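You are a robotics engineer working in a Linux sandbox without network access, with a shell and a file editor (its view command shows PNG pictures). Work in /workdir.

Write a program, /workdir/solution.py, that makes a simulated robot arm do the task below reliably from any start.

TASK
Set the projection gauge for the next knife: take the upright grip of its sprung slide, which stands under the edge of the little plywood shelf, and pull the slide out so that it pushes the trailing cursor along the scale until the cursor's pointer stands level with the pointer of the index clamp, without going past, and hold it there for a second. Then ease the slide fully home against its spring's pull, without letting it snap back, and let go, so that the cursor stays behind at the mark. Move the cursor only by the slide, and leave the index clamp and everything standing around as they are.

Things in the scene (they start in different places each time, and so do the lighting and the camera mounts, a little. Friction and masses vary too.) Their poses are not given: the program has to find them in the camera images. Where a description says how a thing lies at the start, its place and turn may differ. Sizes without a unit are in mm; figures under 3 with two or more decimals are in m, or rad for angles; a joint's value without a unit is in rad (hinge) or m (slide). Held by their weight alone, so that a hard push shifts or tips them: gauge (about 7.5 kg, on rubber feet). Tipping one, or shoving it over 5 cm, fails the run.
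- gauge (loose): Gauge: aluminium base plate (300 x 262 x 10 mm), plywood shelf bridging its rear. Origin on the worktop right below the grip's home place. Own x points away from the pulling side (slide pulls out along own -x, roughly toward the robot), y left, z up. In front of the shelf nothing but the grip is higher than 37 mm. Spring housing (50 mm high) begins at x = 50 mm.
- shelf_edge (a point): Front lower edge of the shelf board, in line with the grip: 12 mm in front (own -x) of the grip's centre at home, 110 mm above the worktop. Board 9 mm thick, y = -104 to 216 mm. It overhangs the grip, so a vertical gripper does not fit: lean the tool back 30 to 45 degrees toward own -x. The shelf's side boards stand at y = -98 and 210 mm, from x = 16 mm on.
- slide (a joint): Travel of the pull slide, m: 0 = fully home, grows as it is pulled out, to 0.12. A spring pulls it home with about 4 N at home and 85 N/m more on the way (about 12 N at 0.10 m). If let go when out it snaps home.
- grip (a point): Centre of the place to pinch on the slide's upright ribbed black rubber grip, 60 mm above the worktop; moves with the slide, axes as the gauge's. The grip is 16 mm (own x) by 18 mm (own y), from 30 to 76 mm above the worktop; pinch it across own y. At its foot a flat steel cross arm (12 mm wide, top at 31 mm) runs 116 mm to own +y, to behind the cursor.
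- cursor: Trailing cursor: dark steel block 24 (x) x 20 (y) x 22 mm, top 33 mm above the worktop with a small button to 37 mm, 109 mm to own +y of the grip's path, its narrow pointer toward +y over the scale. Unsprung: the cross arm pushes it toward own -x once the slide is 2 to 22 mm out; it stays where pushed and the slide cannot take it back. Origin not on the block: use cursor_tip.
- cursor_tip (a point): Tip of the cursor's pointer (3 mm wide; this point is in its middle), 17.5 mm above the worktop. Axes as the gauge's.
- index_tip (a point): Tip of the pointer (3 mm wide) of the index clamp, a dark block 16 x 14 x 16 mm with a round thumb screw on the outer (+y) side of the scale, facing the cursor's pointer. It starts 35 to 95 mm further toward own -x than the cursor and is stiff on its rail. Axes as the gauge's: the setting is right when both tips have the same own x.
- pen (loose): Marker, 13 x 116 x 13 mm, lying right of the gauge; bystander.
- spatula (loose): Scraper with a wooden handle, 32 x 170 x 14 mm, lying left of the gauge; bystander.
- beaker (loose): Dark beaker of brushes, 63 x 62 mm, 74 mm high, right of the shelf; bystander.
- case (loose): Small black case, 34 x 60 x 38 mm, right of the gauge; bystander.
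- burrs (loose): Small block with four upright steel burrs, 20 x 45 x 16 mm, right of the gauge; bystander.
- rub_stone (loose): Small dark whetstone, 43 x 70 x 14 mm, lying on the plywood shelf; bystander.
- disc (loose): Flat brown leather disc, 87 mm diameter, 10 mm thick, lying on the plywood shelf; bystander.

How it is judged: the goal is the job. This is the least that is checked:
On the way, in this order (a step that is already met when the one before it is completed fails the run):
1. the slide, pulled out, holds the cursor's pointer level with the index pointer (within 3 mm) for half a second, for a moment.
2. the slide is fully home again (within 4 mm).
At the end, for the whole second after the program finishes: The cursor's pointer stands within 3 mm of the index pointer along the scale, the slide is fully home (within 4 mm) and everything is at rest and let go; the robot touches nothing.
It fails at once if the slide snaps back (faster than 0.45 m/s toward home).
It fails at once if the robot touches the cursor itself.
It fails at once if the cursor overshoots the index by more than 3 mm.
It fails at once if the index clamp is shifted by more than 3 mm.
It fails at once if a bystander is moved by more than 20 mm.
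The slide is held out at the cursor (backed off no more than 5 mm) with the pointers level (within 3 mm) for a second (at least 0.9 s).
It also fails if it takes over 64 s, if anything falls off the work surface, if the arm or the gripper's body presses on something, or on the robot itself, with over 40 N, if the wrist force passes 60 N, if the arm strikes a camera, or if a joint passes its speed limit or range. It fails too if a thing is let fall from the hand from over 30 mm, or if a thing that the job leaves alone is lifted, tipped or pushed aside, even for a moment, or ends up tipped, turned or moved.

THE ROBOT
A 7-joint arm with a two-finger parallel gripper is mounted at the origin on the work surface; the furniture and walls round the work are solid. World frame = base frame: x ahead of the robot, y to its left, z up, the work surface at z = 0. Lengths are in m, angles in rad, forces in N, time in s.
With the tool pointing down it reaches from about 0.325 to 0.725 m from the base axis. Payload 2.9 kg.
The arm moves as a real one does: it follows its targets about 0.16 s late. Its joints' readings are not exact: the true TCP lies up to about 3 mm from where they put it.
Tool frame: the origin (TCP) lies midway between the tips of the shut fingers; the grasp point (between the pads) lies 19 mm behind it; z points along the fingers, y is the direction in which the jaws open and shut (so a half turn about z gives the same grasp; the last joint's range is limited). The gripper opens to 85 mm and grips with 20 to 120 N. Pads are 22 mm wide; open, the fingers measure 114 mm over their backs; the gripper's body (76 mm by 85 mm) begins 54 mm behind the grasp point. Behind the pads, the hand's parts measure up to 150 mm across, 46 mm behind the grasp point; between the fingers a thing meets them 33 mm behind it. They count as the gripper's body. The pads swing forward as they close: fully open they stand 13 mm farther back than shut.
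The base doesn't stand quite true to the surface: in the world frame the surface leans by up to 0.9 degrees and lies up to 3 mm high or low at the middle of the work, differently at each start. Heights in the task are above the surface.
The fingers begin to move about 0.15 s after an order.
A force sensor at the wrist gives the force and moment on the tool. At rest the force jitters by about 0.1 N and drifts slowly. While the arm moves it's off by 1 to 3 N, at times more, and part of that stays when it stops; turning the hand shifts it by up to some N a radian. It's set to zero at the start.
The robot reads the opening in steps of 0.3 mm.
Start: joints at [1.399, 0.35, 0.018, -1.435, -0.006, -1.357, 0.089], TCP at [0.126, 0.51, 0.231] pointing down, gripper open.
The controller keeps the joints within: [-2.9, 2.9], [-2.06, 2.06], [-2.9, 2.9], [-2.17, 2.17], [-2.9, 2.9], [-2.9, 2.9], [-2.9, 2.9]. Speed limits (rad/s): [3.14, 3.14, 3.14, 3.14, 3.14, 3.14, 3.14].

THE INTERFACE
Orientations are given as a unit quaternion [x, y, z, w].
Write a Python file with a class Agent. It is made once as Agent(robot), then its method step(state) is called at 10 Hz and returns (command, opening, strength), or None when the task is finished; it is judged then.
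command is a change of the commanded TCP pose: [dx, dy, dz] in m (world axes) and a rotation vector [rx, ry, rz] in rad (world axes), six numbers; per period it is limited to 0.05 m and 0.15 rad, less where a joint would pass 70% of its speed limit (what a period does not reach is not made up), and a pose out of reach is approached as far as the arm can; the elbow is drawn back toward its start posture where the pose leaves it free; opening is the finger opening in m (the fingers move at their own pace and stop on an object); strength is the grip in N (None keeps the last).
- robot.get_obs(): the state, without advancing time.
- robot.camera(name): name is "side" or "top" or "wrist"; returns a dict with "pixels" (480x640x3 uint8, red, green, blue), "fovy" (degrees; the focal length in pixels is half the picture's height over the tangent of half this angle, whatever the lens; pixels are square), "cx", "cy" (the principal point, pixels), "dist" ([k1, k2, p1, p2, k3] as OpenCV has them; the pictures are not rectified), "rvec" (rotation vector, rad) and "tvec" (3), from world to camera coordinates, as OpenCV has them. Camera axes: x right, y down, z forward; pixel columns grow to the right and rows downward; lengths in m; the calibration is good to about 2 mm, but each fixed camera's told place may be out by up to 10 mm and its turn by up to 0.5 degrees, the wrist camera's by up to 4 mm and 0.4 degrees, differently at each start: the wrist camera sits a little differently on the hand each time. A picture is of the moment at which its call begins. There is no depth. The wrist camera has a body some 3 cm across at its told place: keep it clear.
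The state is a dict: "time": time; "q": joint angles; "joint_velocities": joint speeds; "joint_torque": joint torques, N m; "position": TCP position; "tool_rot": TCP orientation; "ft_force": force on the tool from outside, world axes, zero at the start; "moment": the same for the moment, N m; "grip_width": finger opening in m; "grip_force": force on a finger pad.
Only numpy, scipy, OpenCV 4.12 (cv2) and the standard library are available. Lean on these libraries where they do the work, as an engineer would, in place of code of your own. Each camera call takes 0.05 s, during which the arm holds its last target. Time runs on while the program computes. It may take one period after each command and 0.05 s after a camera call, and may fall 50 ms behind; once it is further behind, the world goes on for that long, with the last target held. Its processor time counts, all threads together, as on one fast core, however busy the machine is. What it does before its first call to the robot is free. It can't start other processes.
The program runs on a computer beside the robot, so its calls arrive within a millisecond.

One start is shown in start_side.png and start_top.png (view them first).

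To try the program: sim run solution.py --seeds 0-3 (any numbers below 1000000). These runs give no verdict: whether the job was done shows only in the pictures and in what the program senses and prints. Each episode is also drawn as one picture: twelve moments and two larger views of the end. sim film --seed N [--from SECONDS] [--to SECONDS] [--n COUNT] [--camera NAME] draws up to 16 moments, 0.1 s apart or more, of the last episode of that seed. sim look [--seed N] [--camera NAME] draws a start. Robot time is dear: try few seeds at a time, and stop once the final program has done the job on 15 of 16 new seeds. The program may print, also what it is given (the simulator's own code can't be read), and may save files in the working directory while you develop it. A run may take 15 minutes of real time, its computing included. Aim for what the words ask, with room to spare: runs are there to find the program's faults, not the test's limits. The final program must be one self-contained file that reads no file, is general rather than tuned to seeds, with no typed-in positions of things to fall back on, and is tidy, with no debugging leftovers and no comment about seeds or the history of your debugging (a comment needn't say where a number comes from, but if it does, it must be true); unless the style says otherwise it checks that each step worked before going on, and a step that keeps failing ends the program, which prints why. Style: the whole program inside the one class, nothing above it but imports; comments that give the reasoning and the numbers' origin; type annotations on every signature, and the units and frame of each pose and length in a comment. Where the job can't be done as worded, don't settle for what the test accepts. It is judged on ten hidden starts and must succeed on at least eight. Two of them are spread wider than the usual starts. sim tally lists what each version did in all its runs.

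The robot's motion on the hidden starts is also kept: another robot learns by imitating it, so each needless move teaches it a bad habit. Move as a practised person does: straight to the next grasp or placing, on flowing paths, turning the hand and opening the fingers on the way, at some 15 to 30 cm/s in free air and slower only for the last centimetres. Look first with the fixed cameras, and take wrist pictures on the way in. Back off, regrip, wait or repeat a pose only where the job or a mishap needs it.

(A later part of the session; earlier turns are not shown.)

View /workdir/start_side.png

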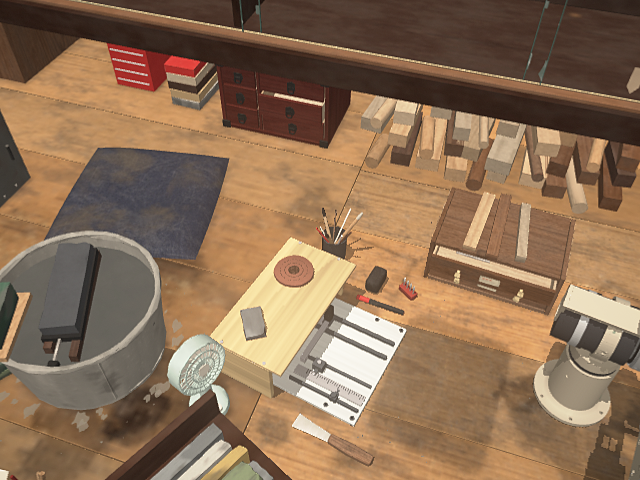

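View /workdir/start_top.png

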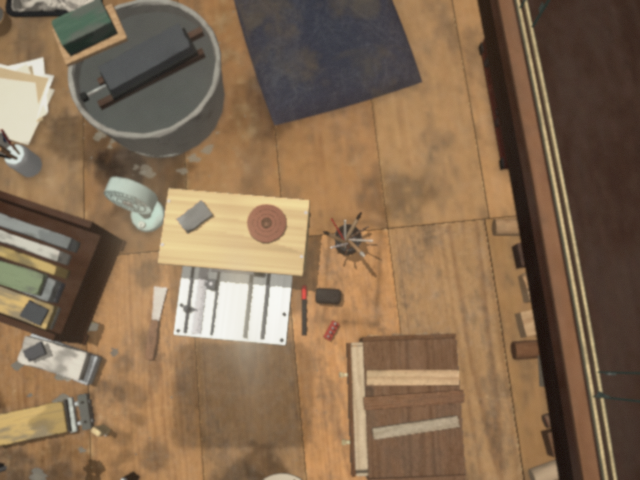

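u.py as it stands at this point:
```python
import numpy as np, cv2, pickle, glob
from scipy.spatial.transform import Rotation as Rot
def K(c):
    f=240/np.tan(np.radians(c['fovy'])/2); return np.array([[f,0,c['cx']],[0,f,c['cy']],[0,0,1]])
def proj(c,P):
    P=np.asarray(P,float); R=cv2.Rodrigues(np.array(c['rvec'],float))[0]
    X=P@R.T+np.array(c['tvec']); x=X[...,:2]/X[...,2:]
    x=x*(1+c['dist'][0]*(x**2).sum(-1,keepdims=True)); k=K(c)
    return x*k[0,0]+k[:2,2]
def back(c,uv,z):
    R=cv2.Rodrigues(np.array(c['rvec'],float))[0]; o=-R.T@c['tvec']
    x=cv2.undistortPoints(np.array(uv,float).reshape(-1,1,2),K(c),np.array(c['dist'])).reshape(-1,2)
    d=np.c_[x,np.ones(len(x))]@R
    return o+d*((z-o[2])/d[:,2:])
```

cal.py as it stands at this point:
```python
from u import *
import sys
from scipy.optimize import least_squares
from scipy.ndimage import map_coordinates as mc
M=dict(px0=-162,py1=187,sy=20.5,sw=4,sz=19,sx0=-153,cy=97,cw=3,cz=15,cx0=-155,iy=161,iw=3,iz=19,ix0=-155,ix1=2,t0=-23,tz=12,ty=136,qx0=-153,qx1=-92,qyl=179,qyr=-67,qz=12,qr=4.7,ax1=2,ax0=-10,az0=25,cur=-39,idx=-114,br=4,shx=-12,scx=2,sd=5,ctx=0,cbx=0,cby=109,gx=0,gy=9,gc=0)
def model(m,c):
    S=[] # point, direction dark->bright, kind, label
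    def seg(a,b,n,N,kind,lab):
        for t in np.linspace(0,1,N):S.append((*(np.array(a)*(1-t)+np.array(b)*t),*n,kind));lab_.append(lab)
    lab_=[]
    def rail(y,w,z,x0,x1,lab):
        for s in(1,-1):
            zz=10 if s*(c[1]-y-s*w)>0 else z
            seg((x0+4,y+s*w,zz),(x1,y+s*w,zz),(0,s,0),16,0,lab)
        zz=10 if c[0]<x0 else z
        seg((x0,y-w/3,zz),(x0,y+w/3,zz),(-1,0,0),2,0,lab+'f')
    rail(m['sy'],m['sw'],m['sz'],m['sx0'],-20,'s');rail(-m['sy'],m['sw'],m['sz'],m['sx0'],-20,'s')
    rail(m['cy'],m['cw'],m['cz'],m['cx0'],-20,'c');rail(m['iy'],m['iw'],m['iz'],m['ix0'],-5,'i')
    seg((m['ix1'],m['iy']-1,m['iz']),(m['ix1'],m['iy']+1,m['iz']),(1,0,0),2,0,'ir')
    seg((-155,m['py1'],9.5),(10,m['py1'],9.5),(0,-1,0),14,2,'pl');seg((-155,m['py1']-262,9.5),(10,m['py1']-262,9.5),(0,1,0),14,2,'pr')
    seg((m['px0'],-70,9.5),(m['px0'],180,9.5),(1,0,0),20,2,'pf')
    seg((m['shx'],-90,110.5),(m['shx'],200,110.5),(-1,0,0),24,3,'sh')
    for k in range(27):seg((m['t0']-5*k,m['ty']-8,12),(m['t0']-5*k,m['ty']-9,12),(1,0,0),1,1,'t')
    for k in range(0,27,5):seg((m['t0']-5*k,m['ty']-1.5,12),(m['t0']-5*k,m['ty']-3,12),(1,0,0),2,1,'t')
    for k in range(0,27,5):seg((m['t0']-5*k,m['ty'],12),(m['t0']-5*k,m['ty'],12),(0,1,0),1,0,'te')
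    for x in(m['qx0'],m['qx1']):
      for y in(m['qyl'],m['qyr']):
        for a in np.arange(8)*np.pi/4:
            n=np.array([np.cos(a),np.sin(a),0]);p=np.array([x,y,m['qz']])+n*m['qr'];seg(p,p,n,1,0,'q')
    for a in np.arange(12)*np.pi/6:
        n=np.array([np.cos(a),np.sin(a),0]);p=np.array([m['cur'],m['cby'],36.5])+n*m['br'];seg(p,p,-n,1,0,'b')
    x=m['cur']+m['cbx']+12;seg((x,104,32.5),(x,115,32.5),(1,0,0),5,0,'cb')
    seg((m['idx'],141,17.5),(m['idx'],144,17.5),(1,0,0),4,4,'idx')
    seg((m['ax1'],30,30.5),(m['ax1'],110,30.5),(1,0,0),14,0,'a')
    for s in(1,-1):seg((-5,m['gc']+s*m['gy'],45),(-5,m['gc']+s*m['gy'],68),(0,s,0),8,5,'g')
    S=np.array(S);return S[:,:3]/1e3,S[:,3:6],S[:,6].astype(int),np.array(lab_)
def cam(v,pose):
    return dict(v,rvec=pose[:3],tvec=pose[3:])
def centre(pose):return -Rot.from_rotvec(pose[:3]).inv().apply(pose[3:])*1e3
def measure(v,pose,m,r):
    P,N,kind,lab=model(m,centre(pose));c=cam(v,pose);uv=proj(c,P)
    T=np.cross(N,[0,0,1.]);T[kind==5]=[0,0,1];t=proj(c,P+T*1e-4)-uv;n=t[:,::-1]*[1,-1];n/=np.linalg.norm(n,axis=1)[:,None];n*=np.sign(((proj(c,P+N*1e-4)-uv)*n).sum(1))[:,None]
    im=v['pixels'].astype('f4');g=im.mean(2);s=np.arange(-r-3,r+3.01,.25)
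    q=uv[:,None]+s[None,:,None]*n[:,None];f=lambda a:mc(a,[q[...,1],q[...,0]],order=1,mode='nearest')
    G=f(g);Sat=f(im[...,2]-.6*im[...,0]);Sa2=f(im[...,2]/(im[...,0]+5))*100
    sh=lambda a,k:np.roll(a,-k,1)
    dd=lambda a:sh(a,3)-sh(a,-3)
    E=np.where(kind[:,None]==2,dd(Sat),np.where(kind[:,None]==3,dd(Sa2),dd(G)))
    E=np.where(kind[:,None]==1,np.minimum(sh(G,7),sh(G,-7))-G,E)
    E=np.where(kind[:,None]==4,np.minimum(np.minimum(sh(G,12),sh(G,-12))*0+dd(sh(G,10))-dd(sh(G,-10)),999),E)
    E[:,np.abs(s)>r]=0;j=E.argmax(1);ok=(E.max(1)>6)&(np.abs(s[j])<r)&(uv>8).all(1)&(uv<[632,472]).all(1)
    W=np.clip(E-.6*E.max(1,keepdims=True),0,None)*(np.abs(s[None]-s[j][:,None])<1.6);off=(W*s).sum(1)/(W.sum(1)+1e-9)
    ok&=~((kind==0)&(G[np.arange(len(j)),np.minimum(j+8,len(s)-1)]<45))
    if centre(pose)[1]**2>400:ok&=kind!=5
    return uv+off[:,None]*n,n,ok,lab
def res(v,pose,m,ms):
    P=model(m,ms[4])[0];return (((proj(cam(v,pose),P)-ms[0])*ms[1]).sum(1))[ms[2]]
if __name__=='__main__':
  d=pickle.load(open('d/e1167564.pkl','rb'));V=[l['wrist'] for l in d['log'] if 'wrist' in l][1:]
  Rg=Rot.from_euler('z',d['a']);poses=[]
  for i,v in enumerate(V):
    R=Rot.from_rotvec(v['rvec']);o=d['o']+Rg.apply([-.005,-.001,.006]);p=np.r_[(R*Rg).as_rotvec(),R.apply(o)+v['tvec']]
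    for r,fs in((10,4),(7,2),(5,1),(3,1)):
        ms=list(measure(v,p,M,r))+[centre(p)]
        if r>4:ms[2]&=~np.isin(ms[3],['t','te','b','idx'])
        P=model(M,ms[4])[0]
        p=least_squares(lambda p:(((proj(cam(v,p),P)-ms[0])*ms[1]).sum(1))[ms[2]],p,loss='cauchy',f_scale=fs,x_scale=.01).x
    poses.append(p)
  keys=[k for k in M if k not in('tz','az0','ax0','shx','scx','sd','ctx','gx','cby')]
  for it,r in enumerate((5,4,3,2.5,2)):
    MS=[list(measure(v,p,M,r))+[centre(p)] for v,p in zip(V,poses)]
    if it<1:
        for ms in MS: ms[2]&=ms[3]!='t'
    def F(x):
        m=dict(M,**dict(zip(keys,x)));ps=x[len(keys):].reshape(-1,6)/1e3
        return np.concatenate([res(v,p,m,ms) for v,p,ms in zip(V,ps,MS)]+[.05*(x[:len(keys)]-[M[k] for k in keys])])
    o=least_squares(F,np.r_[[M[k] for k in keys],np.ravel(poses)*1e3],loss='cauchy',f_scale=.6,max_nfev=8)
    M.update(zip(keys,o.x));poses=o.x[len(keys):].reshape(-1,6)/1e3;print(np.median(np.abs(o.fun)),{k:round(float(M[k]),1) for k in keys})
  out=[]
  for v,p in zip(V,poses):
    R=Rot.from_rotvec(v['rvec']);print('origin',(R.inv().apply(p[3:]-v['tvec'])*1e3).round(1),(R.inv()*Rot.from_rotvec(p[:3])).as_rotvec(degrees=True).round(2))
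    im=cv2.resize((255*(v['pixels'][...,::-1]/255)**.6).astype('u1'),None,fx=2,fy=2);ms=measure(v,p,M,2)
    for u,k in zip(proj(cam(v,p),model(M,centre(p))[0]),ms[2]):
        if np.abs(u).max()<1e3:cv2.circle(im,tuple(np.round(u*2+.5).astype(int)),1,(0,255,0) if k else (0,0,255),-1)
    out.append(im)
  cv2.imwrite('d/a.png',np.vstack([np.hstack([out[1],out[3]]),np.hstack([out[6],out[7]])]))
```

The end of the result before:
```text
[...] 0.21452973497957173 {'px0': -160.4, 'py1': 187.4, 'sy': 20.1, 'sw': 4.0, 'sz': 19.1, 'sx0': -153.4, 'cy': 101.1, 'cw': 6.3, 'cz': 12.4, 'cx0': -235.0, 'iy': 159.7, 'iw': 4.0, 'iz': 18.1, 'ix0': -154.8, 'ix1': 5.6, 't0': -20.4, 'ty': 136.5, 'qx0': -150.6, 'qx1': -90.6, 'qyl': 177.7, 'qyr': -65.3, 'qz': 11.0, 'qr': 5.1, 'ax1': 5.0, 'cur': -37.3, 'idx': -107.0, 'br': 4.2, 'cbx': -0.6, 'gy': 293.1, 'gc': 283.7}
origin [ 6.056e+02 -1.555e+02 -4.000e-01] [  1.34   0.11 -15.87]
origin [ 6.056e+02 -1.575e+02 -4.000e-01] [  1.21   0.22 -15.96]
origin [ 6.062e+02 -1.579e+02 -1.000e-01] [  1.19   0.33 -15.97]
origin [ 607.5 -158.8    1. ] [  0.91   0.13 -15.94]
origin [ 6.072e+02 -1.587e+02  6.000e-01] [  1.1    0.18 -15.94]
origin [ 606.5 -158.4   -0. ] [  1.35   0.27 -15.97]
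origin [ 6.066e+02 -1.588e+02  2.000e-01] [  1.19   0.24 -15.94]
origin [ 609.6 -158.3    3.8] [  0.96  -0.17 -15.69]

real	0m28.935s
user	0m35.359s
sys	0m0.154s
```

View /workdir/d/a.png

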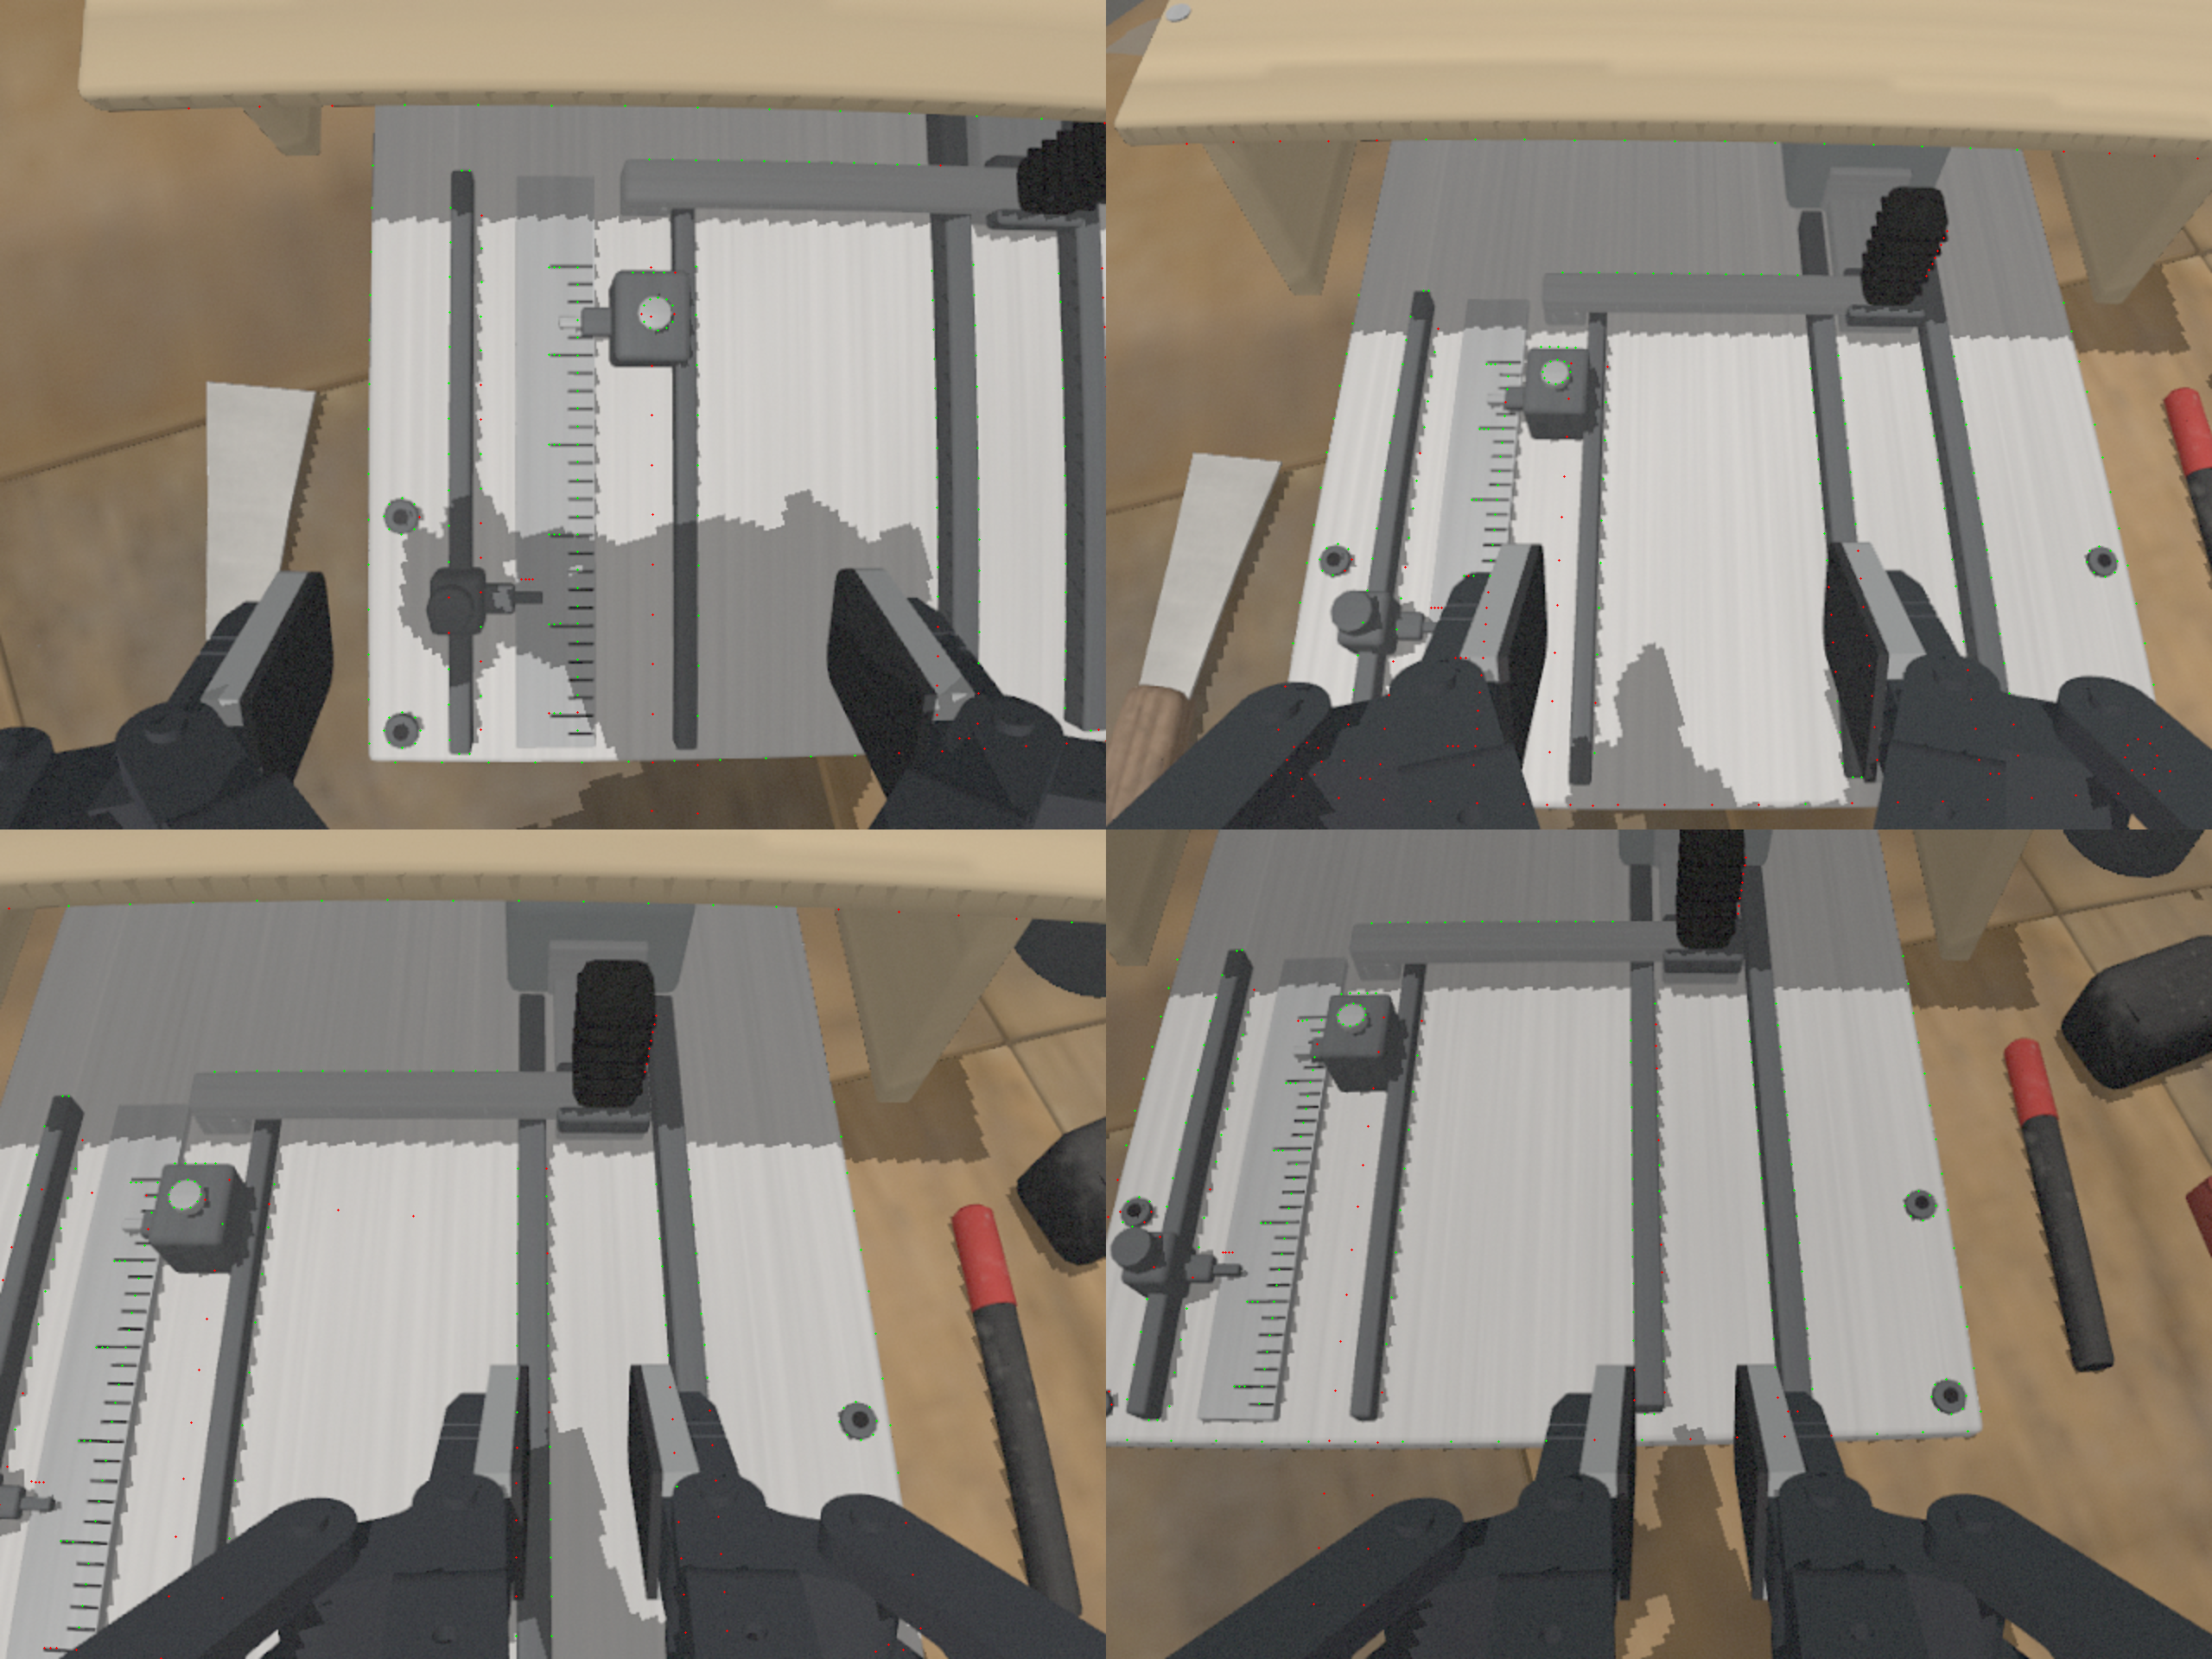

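```bash
cd /workdir; sed -i "s/^M=dict.*/M=dict(px0=-160,py1=187,sy=20,sw=4,sz=19,sx0=-153,cy=97.5,cw=3,cz=15,cx0=-153,iy=160,iw=3,iz=18,ix0=-154.5,ix1=5.5,t0=-20,tz=12,ty=136.5,qx0=-150,qx1=-90,qyl=177,qyr=-65,qz=11.5,qr=5,ax1=5.5,ax0=-10,az0=25,cur=-37,idx=-111.5,br=4.2,shx=-11.7,scx=2,sd=5,ctx=0,cbx=0,cby=109,gx=0,gy=9,gc=0)/; s/\[-.005,-.001,.006\]/[-.006,-.001,.001]/; s/'gx','cby')/'gx','cby','gy','gc')/; s/g=im.mean(2)/g=60*np.log(im.mean(2)+1)/; s/<45))/<60*np.log(45)))/; s/E.max(1)>6/E.max(1)>4/" cal.py; python3 cal.py | tail -9
python3 -c "
from u import *
o=[]
for f in sorted(glob.glob('d/p*.pkl')):
    d=pickle.load(open(f,'rb'));c=d['wrist'];st=d['st'];R=Rot.from_quat(st['tool_rot'])
    im=cv2.resize((255*(c['pixels'][300:,100:580,::-1]/255)**.6).astype('u1'),None,fx=4,fy=4,interpolation=cv2.INTER_CUBIC)
    for s in(1,-1):
      for p in([.011,.0425,-.013],[.011,.0425,-.05],[-.011,.0425,-.013],[.011,.049,-.013]):
        u=proj(c,st['position']+R.apply(np.array(p)*[1,s,1]));cv2.circle(im,tuple(((u-[100,300]+.5)*4).astype(int)),3,(0,0,255),-1)
    o.append(im)
cv2.imwrite('d/b.png',np.vstack(o))"
```

View /workdir/d/b.png

```text
0.20907099692339254 {'px0': -160.1, 'py1': 187.5, 'sy': 20.1, 'sw': 4.0, 'sz': 18.8, 'sx0': -153.1, 'cy': 98.5, 'cw': 3.0, 'cz': 15.8, 'cx0': -173.0, 'iy': 160.7, 'iw': 3.0, 'iz': 18.2, 'ix0': -154.3, 'ix1': 5.8, 't0': -20.1, 'ty': 136.5, 'qx0': -150.4, 'qx1': -90.3, 'qyl': 177.7, 'qyr': -65.4, 'qz': 10.6, 'qr': 5.0, 'ax1': 5.3, 'cur': -37.0, 'idx': -112.7, 'br': 4.3, 'cbx': -0.7}
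origin [ 6.052e+02 -1.555e+02 -4.000e-01] [  1.34   0.11 -15.88]
origin [ 6.052e+02 -1.574e+02 -2.000e-01] [  1.24   0.17 -15.97]
origin [ 605.9 -157.8    0. ] [  1.23   0.28 -15.96]
origin [ 607.2 -158.6    1.2] [  1.02   0.03 -15.85]
origin [ 606.9 -158.7    0.7] [  1.07   0.13 -15.96]
origin [ 606.3 -158.4    0. ] [  1.25   0.25 -15.97]
origin [ 6.064e+02 -1.588e+02  2.000e-01] [  1.14   0.19 -15.95]
origin [ 609.4 -158.2    3.9] [  0.9   -0.18 -15.67]
```

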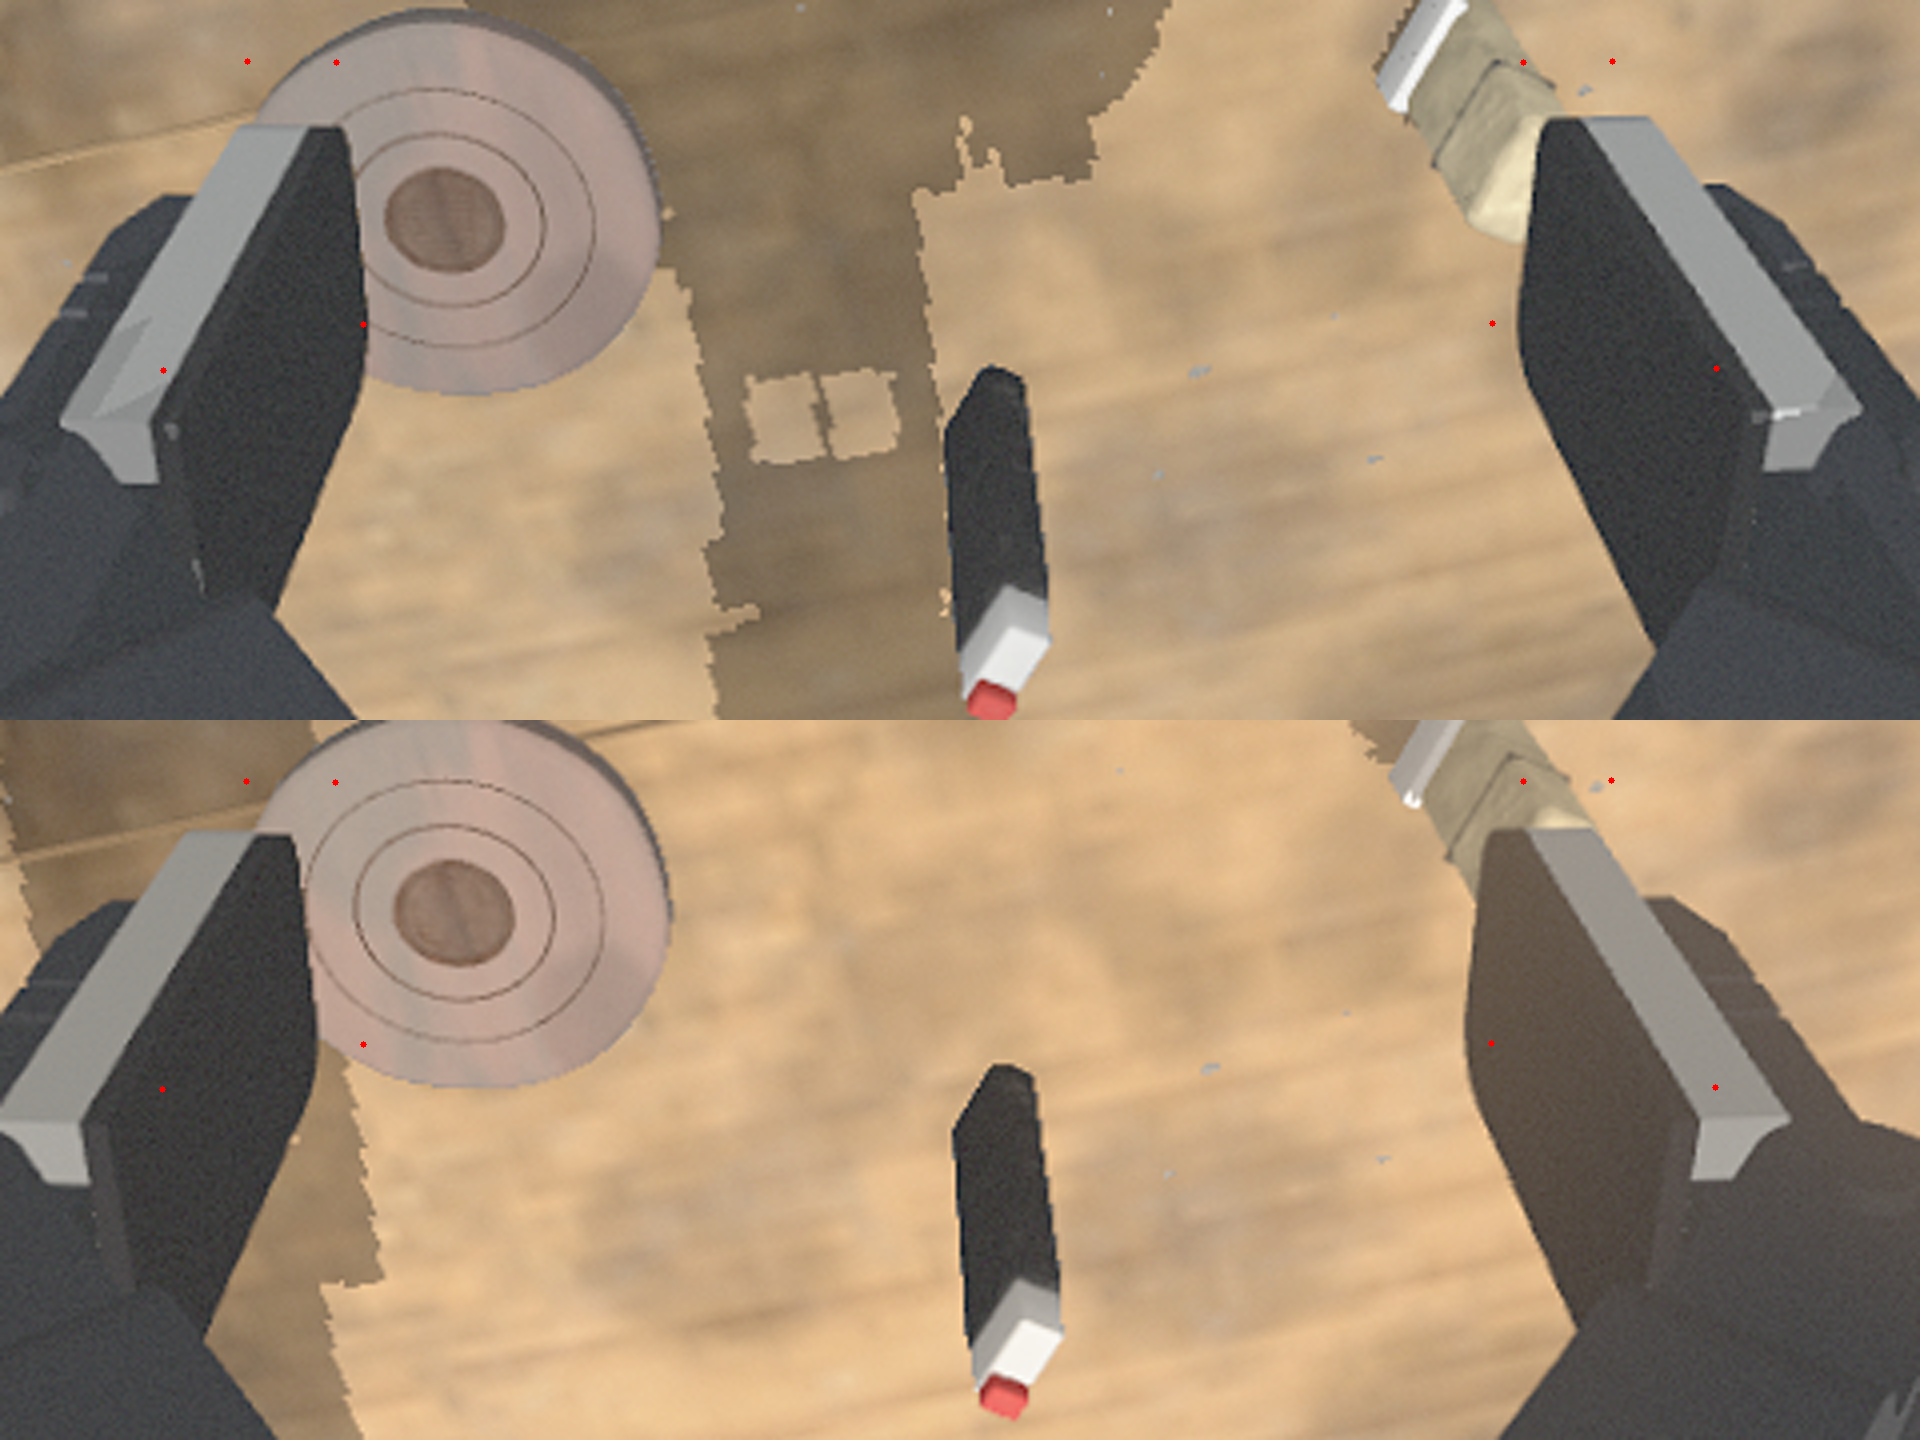

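```bash
cd /workdir; for s in $(seq 0 23); do f=$(sim look --seed $s --camera wrist | awk '{print $2}'); cp $f d/w$s.png; done; cat > pad.py <<'E'
from u import *
d=pickle.load(open('d/p1167564.pkl','rb'));c=d['wrist'];st=d['st'];Rt=Rot.from_quat(st['tool_rot'])
f=lambda p:(np.array(p,float)+.5)/4-.5+[100,300]
# outlines in seed 0, dark on the right-hand side when walking along
Ls=[[(305,126),(338,126)],[(347,140),(366,300)],[(360,390),(290,575)],[(165,395),(295,145)]]
Rs=[[(1552,117),(1580,117)],[(1519,290),(1539,130)],[(1640,615),(1527,378)],[(1595,135),(1760,392)]]
def samp(S):
    P=[];N=[]
    for a,b in S:
        a,b=f(a),f(b);t=(b-a)/np.linalg.norm(b-a)
        for u in np.linspace(0,1,12):P.append(a+(b-a)*u);N.append([t[1],-t[0]])
    return np.array(P),np.array(N)
sh=[];o=[]
for s in range(24):
    im=cv2.imread(f'd/w{s}.png');g=cv2.GaussianBlur(np.log(im.max(2)+8.).astype('f4'),(0,0),1);gx=cv2.Sobel(g,-1,1,0)/8;gy=cv2.Sobel(g,-1,0,1)/8;r=[]
    for S in(Ls,Rs):
        P,N=samp(S);sc=sum(np.clip(cv2.getRectSubPix(gx,(61,61),tuple(p))*n[0]+cv2.getRectSubPix(gy,(61,61),tuple(p))*n[1],-.3,.3) for p,n in zip(P,N))/len(P)
        i,j=np.unravel_index(sc.argmax(),sc.shape);r+=[j-30,i-30,sc.max()]
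        for p in P:cv2.circle(im,tuple(np.round(p+[j-30,i-30]).astype(int)),1,(0,0,255),-1)
    sh.append(r);print(s,np.round(r,2));o.append(im[300:,80:560])
sh=np.array(sh);m=sh.mean(0);print(m,sh.std(0))
cv2.imwrite('d/a.png',np.vstack([np.hstack(o[i:i+4]) for i in range(0,24,4)]))
R=cv2.Rodrigues(np.array(c['rvec']))[0];oc=Rt.inv().apply(-R.T@c['tvec']-st['position'])
for S,k in((Ls,m[:2]),(Rs,m[3:5])):
    uv=f(S).reshape(-1,2)+k;x=cv2.undistortPoints(uv.reshape(-1,1,2),K(c),np.array(c['dist'])).reshape(-1,2);D=Rt.inv().apply(np.c_[x,np.ones(8)]@R)
    y=np.sign(D[0,1])*.0427;print(((oc+D*((y-oc[1])/D[:,1:2]))*1e3).round(1))
E
python3 pad.py
```

View /workdir/d/a.png

```text
0 [0.  0.  0.3 0.  0.  0.3]
1 [-14.    -4.     0.26 -15.    -2.     0.21]
2 [-1.   -1.    0.29 -5.    3.    0.3 ]
3 [-6.   -8.    0.27 -2.   -6.    0.3 ]
4 [ -2.   -17.     0.27  -7.   -15.     0.26]
5 [ -1.   -22.     0.27  -2.   -20.     0.29]
6 [-3.   -4.    0.29  3.   -3.    0.3 ]
7 [-9.   -8.    0.27 -8.   -6.    0.3 ]
8 [-10.    -7.     0.27 -10.    -2.     0.3 ]
9 [ 1.   -8.    0.27  2.   -6.    0.28]
10 [-10.    -6.     0.26 -17.    -3.     0.27]
11 [ 2.   -2.    0.29 -4.    1.    0.3 ]
12 [ -8.   -11.     0.27  -2.    -7.     0.3 ]
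13 [ 2.   -7.    0.28  4.   -5.    0.29]
14 [-1.   -2.    0.29 -2.   -2.    0.26]
15 [-19.    -8.     0.23 -15.    -5.     0.24]
16 [-8.    0.    0.25 -6.    4.    0.25]
17 [-10.   -14.     0.25  -4.   -11.     0.3 ]
18 [-4.    2.    0.29 -1.    5.    0.3 ]
19 [-11.    -7.     0.2  -13.    -3.     0.29]
20 [-5.   -8.    0.26 -3.   -7.    0.3 ]
21 [ -5.   -13.     0.27  -3.   -10.     0.3 ]
22 [-1.   -6.    0.29 -5.   -5.    0.3 ]
23 [-6.   -2.    0.27 -1.    1.    0.3 ]
[-5.375      -6.79166667  0.26956412 -4.83333333 -4.33333333  0.28468206] [5.23460043 5.55262075 0.02232337 5.56526929 5.65439848 0.02410812]
[[ 14.1 -42.7 -24.4]
 [ 10.5 -42.7 -17.6]
 [  8.5 -42.7 -15.9]
 [ -4.9 -42.7 -15.5]
 [-10.1 -42.7 -19.3]
 [-11.3 -42.7 -37.8]
 [ 12.5 -42.7 -52. ]
 [ 14.  -42.7 -26.8]]
[[  9.2  42.7 -15.3]
 [ 12.1  42.7 -20.8]
 [ -6.7  42.7 -12.7]
 [  6.9  42.7 -12.9]
 [-11.4  42.7 -42.5]
 [-11.7  42.7 -16.8]
 [ 12.4  42.7 -23.9]
 [ 12.4  42.7 -52.6]]
```

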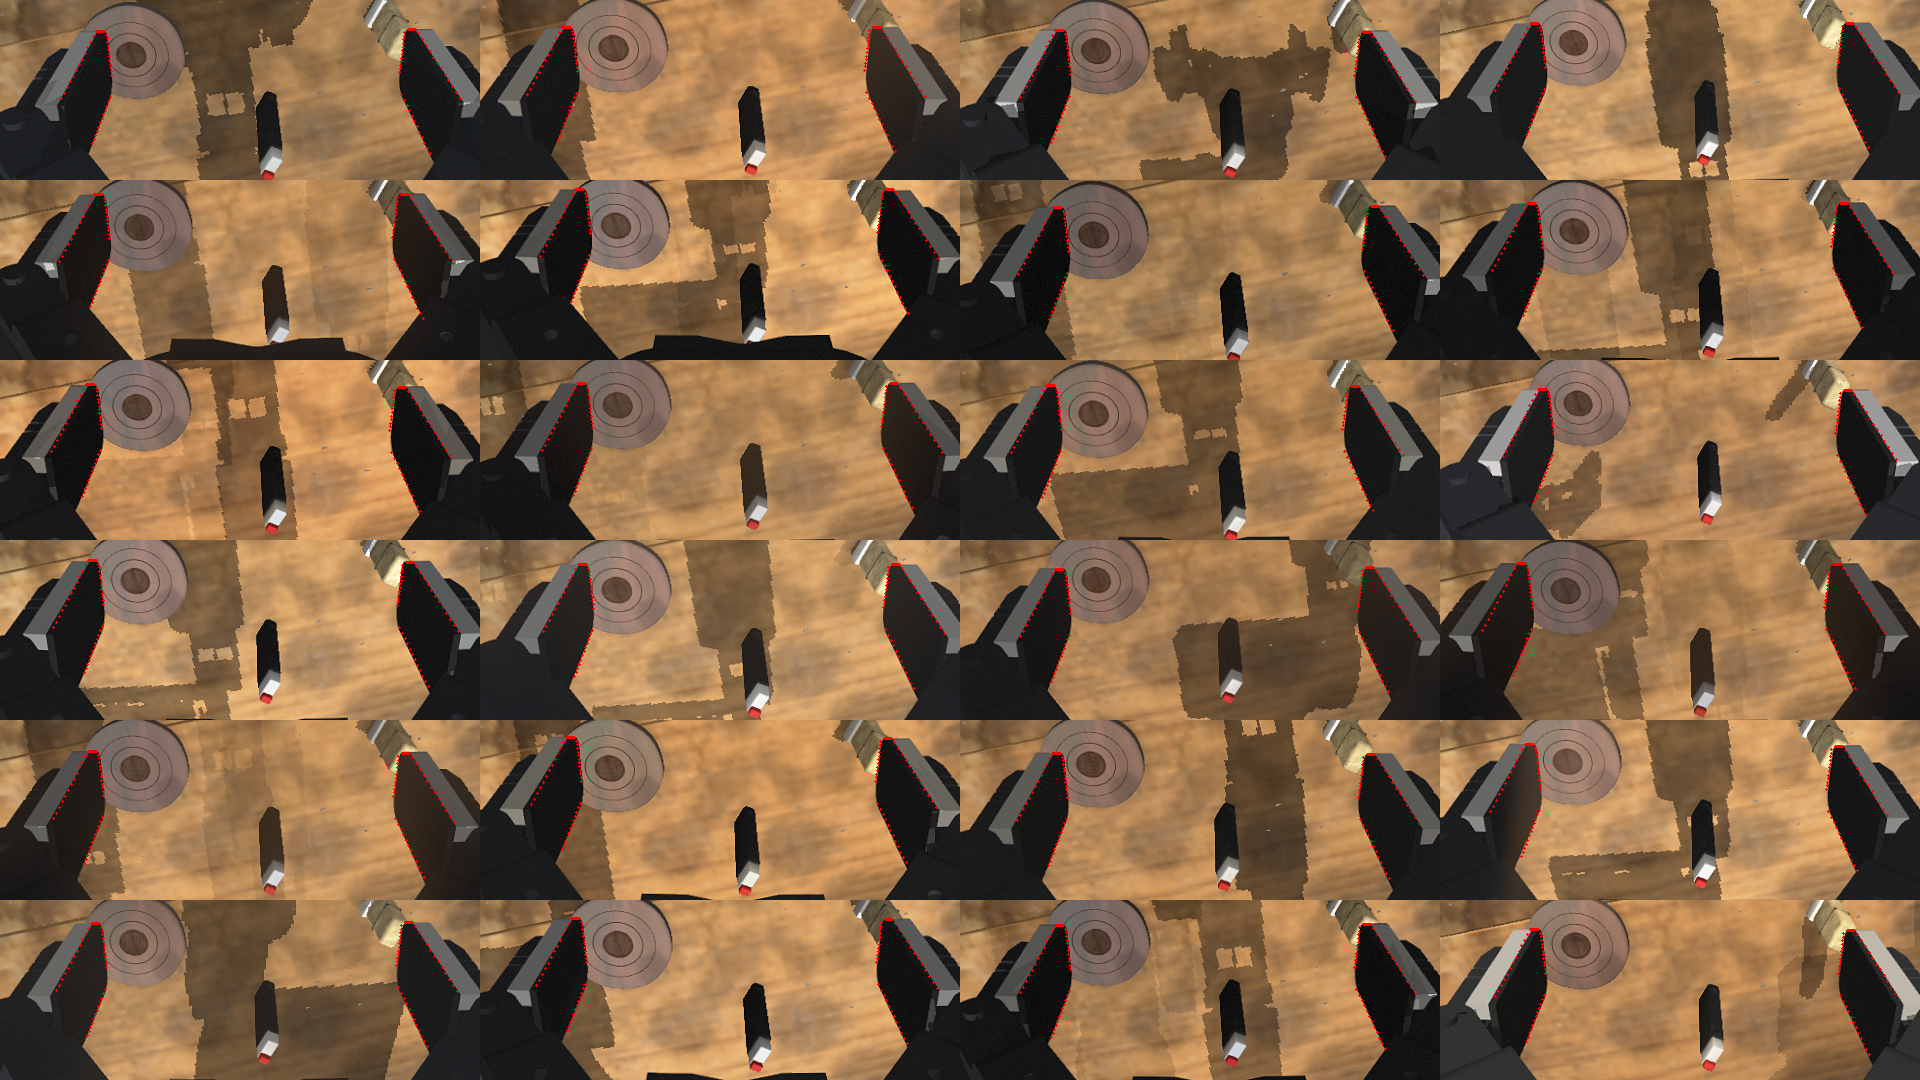

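```bash
cd /workdir; cat >> cal.py <<'E'
  pickle.dump((V,poses),open('d/cal.pkl','wb'))
E
python3 cal.py >/dev/null; python3 -c "
from u import *
V,ps=pickle.load(open('d/cal.pkl','rb'));rows=[]
for x0,y0 in((-112.7,180),(-37,140)):
  o=[]
  for i in(0,1,3 if x0>-50 else 5,7):
    c=dict(V[i],rvec=ps[i][:3],tvec=ps[i][3:]);X,Y=np.meshgrid(x0+25-np.arange(500)/10,y0-np.arange(500)/10,indexing='ij')
    im=cv2.remap((255*(c['pixels'][...,::-1]/255)**.6).astype('u1'),proj(c,np.dstack([X,Y,0*X+17.5])/1e3).astype('f4'),None,cv2.INTER_CUBIC)
    for k in range(0,500,50):im[k,::5]=(0,0,255);im[::5,k]=(0,0,255)
    o.append(im);print(-Rot.from_rotvec(ps[i][:3]).inv().apply(ps[i][3:]))
  rows.append(np.hstack(o))
cv2.imwrite('d/a.png',np.vstack(rows))"
```

View /workdir/d/a.png

```text
[-0.0880012   0.17235717  0.35490439]
[-0.06902959  0.13900511  0.25610834]
[-0.09688034  0.01340806  0.23563057]
[-0.20277835  0.02537708  0.25184763]
[-0.0880012   0.17235717  0.35490439]
[-0.06902959  0.13900511  0.25610834]
[-0.1702557   0.07954372  0.2729976 ]
[-0.20277835  0.02537708  0.25184763]
```

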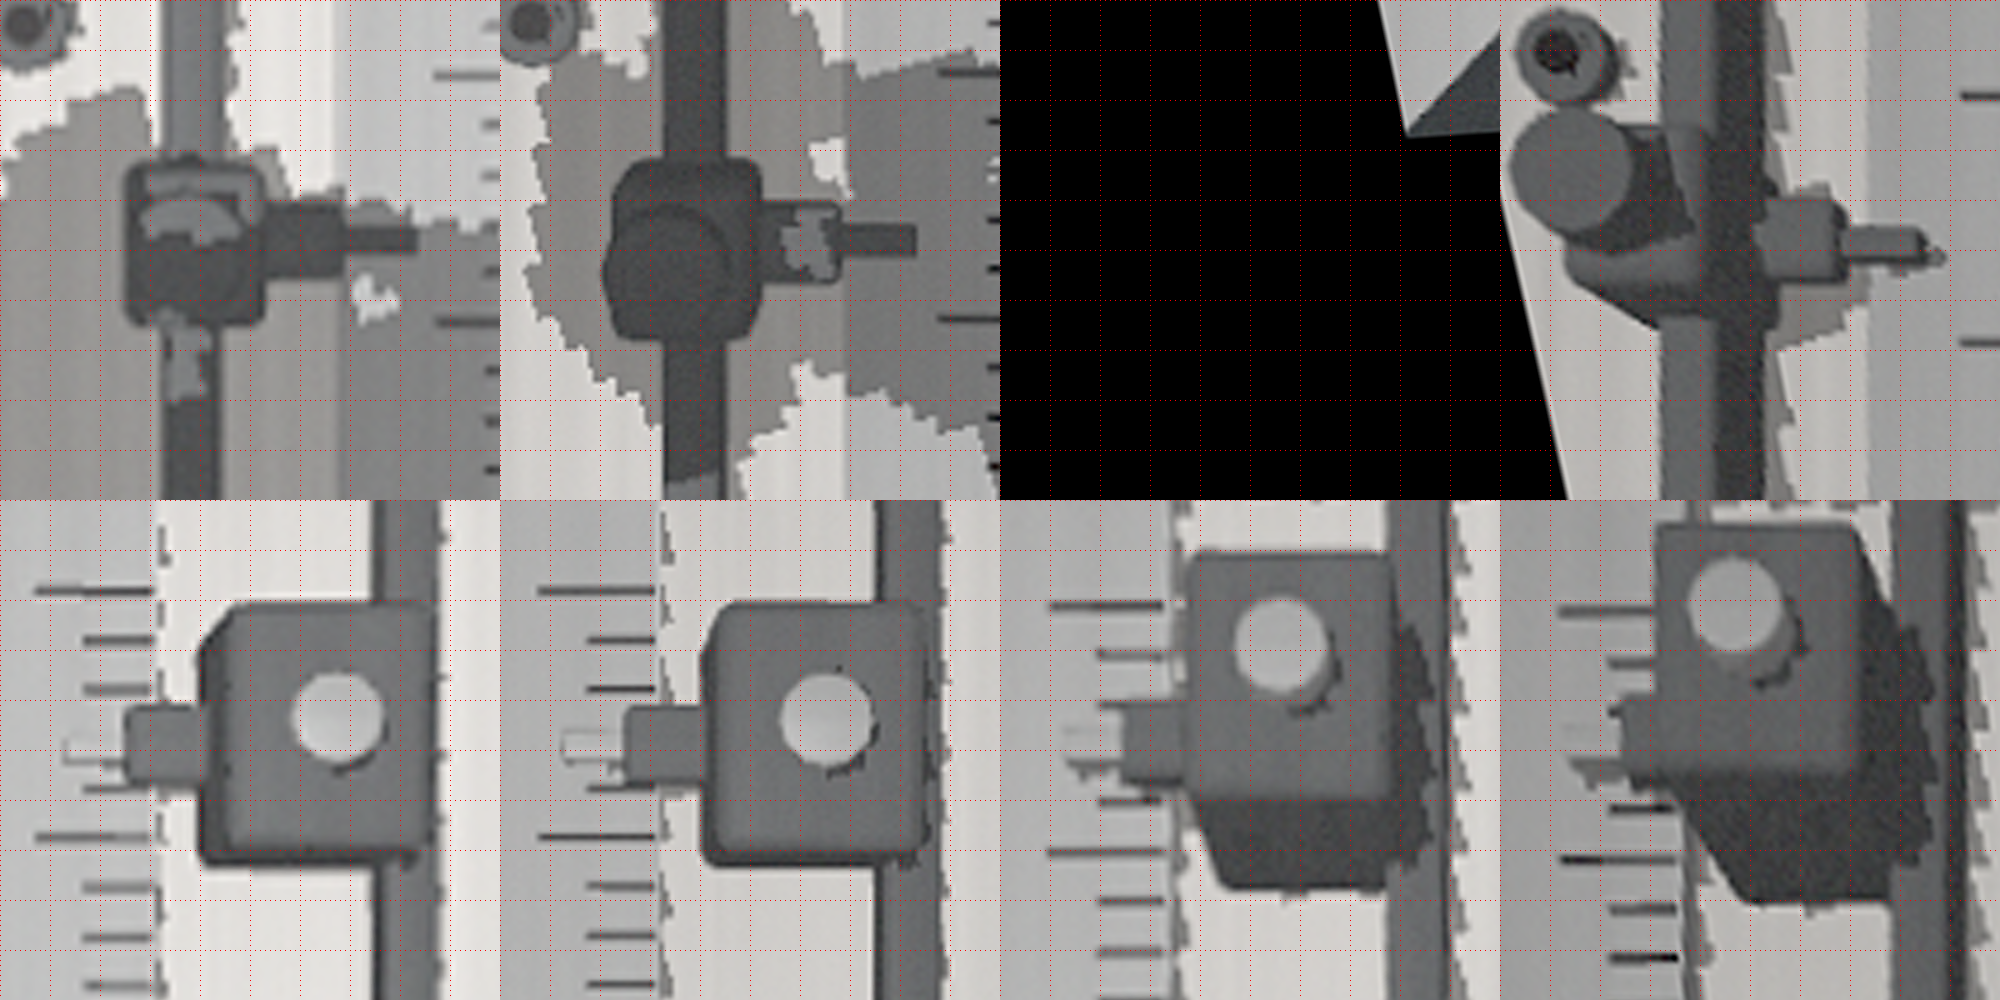

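```bash
cd /workdir; cat > vis.txt <<'E'
    # ------------------------------------------------------------------ cameras

    def _picture(self, name: str) -> dict:
        """Take a picture: RGB pixels, lens ("K", "dist") and told "view" (world to camera)."""
        told = self.robot.camera(name)
        focal = told["pixels"].shape[0] / 2 / np.tan(np.radians(told["fovy"]) / 2)
        return {
            "pixels": told["pixels"].astype(np.float32),
            "K": np.array([[focal, 0, told["cx"]], [0, focal, told["cy"]], [0, 0, 1]]),
            "dist": np.array(told["dist"], float),
            "view": self._pose(told["tvec"], Rotation.from_rotvec(told["rvec"])),
        }

    @staticmethod
    def _pose(position: ArrayLike, turn: Rotation | None = None) -> RigidTransform:
        """Pose from a position (m) and a turn, both in the parent frame."""
        return RigidTransform.from_components(np.array(position, float), turn or Rotation.identity())

    @staticmethod
    def _project(picture: dict, view: RigidTransform, points: np.ndarray) -> np.ndarray:
        """Pixels of points (m) given in the frame that `view` takes to the camera's."""
        return cv2.projectPoints(points, view.rotation.as_rotvec(), view.translation,
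                                 picture["K"], picture["dist"])[0][:, 0]

    @staticmethod
    def _plan_view(picture: dict, view: RigidTransform, corner: ArrayLike,
                   size: tuple[int, int], pitch: float) -> np.ndarray:
        """Resample a level plane of the frame that `view` takes to the camera's.

        Pixel (row, column) shows the point corner + pitch * (column, row, 0), in m;
        size is (columns, rows).
        """
        axes = view.rotation.as_matrix()
        to_ray = np.column_stack([axes[:, 0] * pitch, axes[:, 1] * pitch, view.apply(corner)])
        maps = cv2.initUndistortRectifyMap(picture["K"], picture["dist"], np.linalg.inv(to_ray),
                                           np.eye(3), size, cv2.CV_32FC1)
        return cv2.remap(picture["pixels"], *maps, cv2.INTER_LINEAR)

    @staticmethod
    def _log(level: np.ndarray) -> np.ndarray:
        """Log brightness: an edge counts the same in light and shade. The 10 quiets noise in black."""
        return np.log(level + 10)

    def _match_plate(self, picture: dict, guess: RigidTransform, span: float, yaws: np.ndarray,
                     pitch: float) -> RigidTransform:
        """Rough gauge pose (world) from the white plate and its dark rails.

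        Searches `span` (m) each way round `guess` (world) and the `yaws` (rad) from it,
        on a grid of `pitch` (m).
        """
        middle = np.array([-0.100, 0.056, 0.0])  # of the plate's open part; m, gauge frame
        half = round(0.17 / pitch)  # the template's radius holds that part at any yaw
        reach = half + round(span / pitch)
        corner = middle + [-reach * pitch, -reach * pitch, self.PLATE_TOP]
        # The weakest colour channel is high on bare metal and low on wood.
        plan = self._plan_view(picture, picture["view"] * guess, corner,
                               (2 * reach + 1,) * 2, pitch)
        white = np.minimum(plan[..., 0], plan[..., 2])
        u, v = np.meshgrid(*[np.arange(-half, half + 1, dtype=np.float32) * pitch] * 2)
        found = []
        for yaw in yaws:
            x = middle[0] + np.cos(yaw) * u + np.sin(yaw) * v
            y = middle[1] - np.sin(yaw) * u + np.cos(yaw) * v
            bright = (x > self.PLATE_FRONT) & (y > self.PLATE_RIGHT) & (y < self.PLATE_LEFT)
            for rail_y, half_width, _ in self.RAILS:
                bright &= (abs(y - rail_y) > half_width + 0.001) | (x < self.RAIL_FRONT)
            # The plate in front of the shelf, with a rim of worktop 20 mm wide.
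            used = ((x > self.PLATE_FRONT - 0.02) & (x < -0.04)
                    & (y > self.PLATE_RIGHT - 0.02) & (y < self.PLATE_LEFT + 0.02))
            template = ((bright - bright[used].mean()) * used).astype(np.float32)
            _, score, _, at = cv2.minMaxLoc(cv2.matchTemplate(white, template, cv2.TM_CCORR))
            found.append((score, yaw, at))
        _, yaw, at = max(found)
        shift = np.append((np.array(at) + half - reach) * pitch, 0)
        return (guess * self._pose(middle + shift, Rotation.from_euler("z", yaw))
                * self._pose(-middle))

    @staticmethod
    def _marks(lines: list[tuple]) -> np.ndarray:
        """Sample lines (start, end, count, kind) into rows of point (m), direction, kind.

        Seen from the camera, an edge runs with its dark side on the right.
        """
        return np.vstack([
            np.column_stack([np.linspace(start, end, count),
                             np.tile(np.subtract(end, start), (count, 1)), np.full(count, kind)])
            for start, end, count, kind in lines])

    def _gauge_marks(self, eye: np.ndarray) -> np.ndarray:
        """Marks on the gauge's fixed parts for a camera at `eye`; all m, gauge frame."""
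        top, front, left, right = self.PLATE_TOP, self.PLATE_FRONT, self.PLATE_LEFT, self.PLATE_RIGHT
        rim = [(0.01, left, top), (front, left, top), (front, right, top), (0.01, right, top)]
        lines = [(b, a, 16, self.METAL) for a, b in zip(rim, rim[1:])]
        lines = [(a, b, n, k) for b, a, n, k in lines]
        lines.append(((self.SHELF_X, 0.18, self.SHELF_Z), (self.SHELF_X, -0.07, self.SHELF_Z),
                      24, self.METAL))
        for y, half_width, height in self.RAILS:
            for side in (1, -1):
                # A rail's outline is its foot on the near side and its top on the far side.
                edge = y + side * half_width
                z = top if side * (eye[1] - edge) > 0 else height
                ends = [(self.RAIL_FRONT + 0.004, edge, z), (-0.01, edge, z)]
                lines.append((*ends[::side], 14, self.STEP))
        for x in self.TICKS:
            lines.append(((x, 0.133, 0.012), (x, 0.135, 0.012), 3, self.LINE))
        ring = [0.005 * np.array([np.cos(a), -np.sin(a), 0]) for a in np.arange(9) * np.pi / 4]
        for x, y in self.SCREWS:
            lines += [((x, y, 0.011) + a, (x, y, 0.011) + b, 1, self.STEP)
                      for a, b in zip(ring, ring[1:])]
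        marks = self._marks(lines)
        # Drop what the shelf hides: rays that pass its height behind its edge.
        points = marks[:, :3]
        crossing = points + (eye - points) * ((0.119 - points[:, 2:]) / (eye[2] - points[:, 2:]))
        return marks[(crossing[:, 0] < self.SHELF_X - 0.002) | (points[:, 2] > 0.1)]
E
python3 -c "
from scipy.spatial.transform import RigidTransform as T, Rotation as R
import timeit,numpy as np
a=T.from_components([1,2,3.],R.identity());print(timeit.timeit(lambda:(a*a).inv().rotation.as_rotvec(),number=1000), bool)
try: print(bool(R.identity()))
except Exception as e:print(e)"
```

```text
0.08182996799996545 <class 'bool'>
True
```

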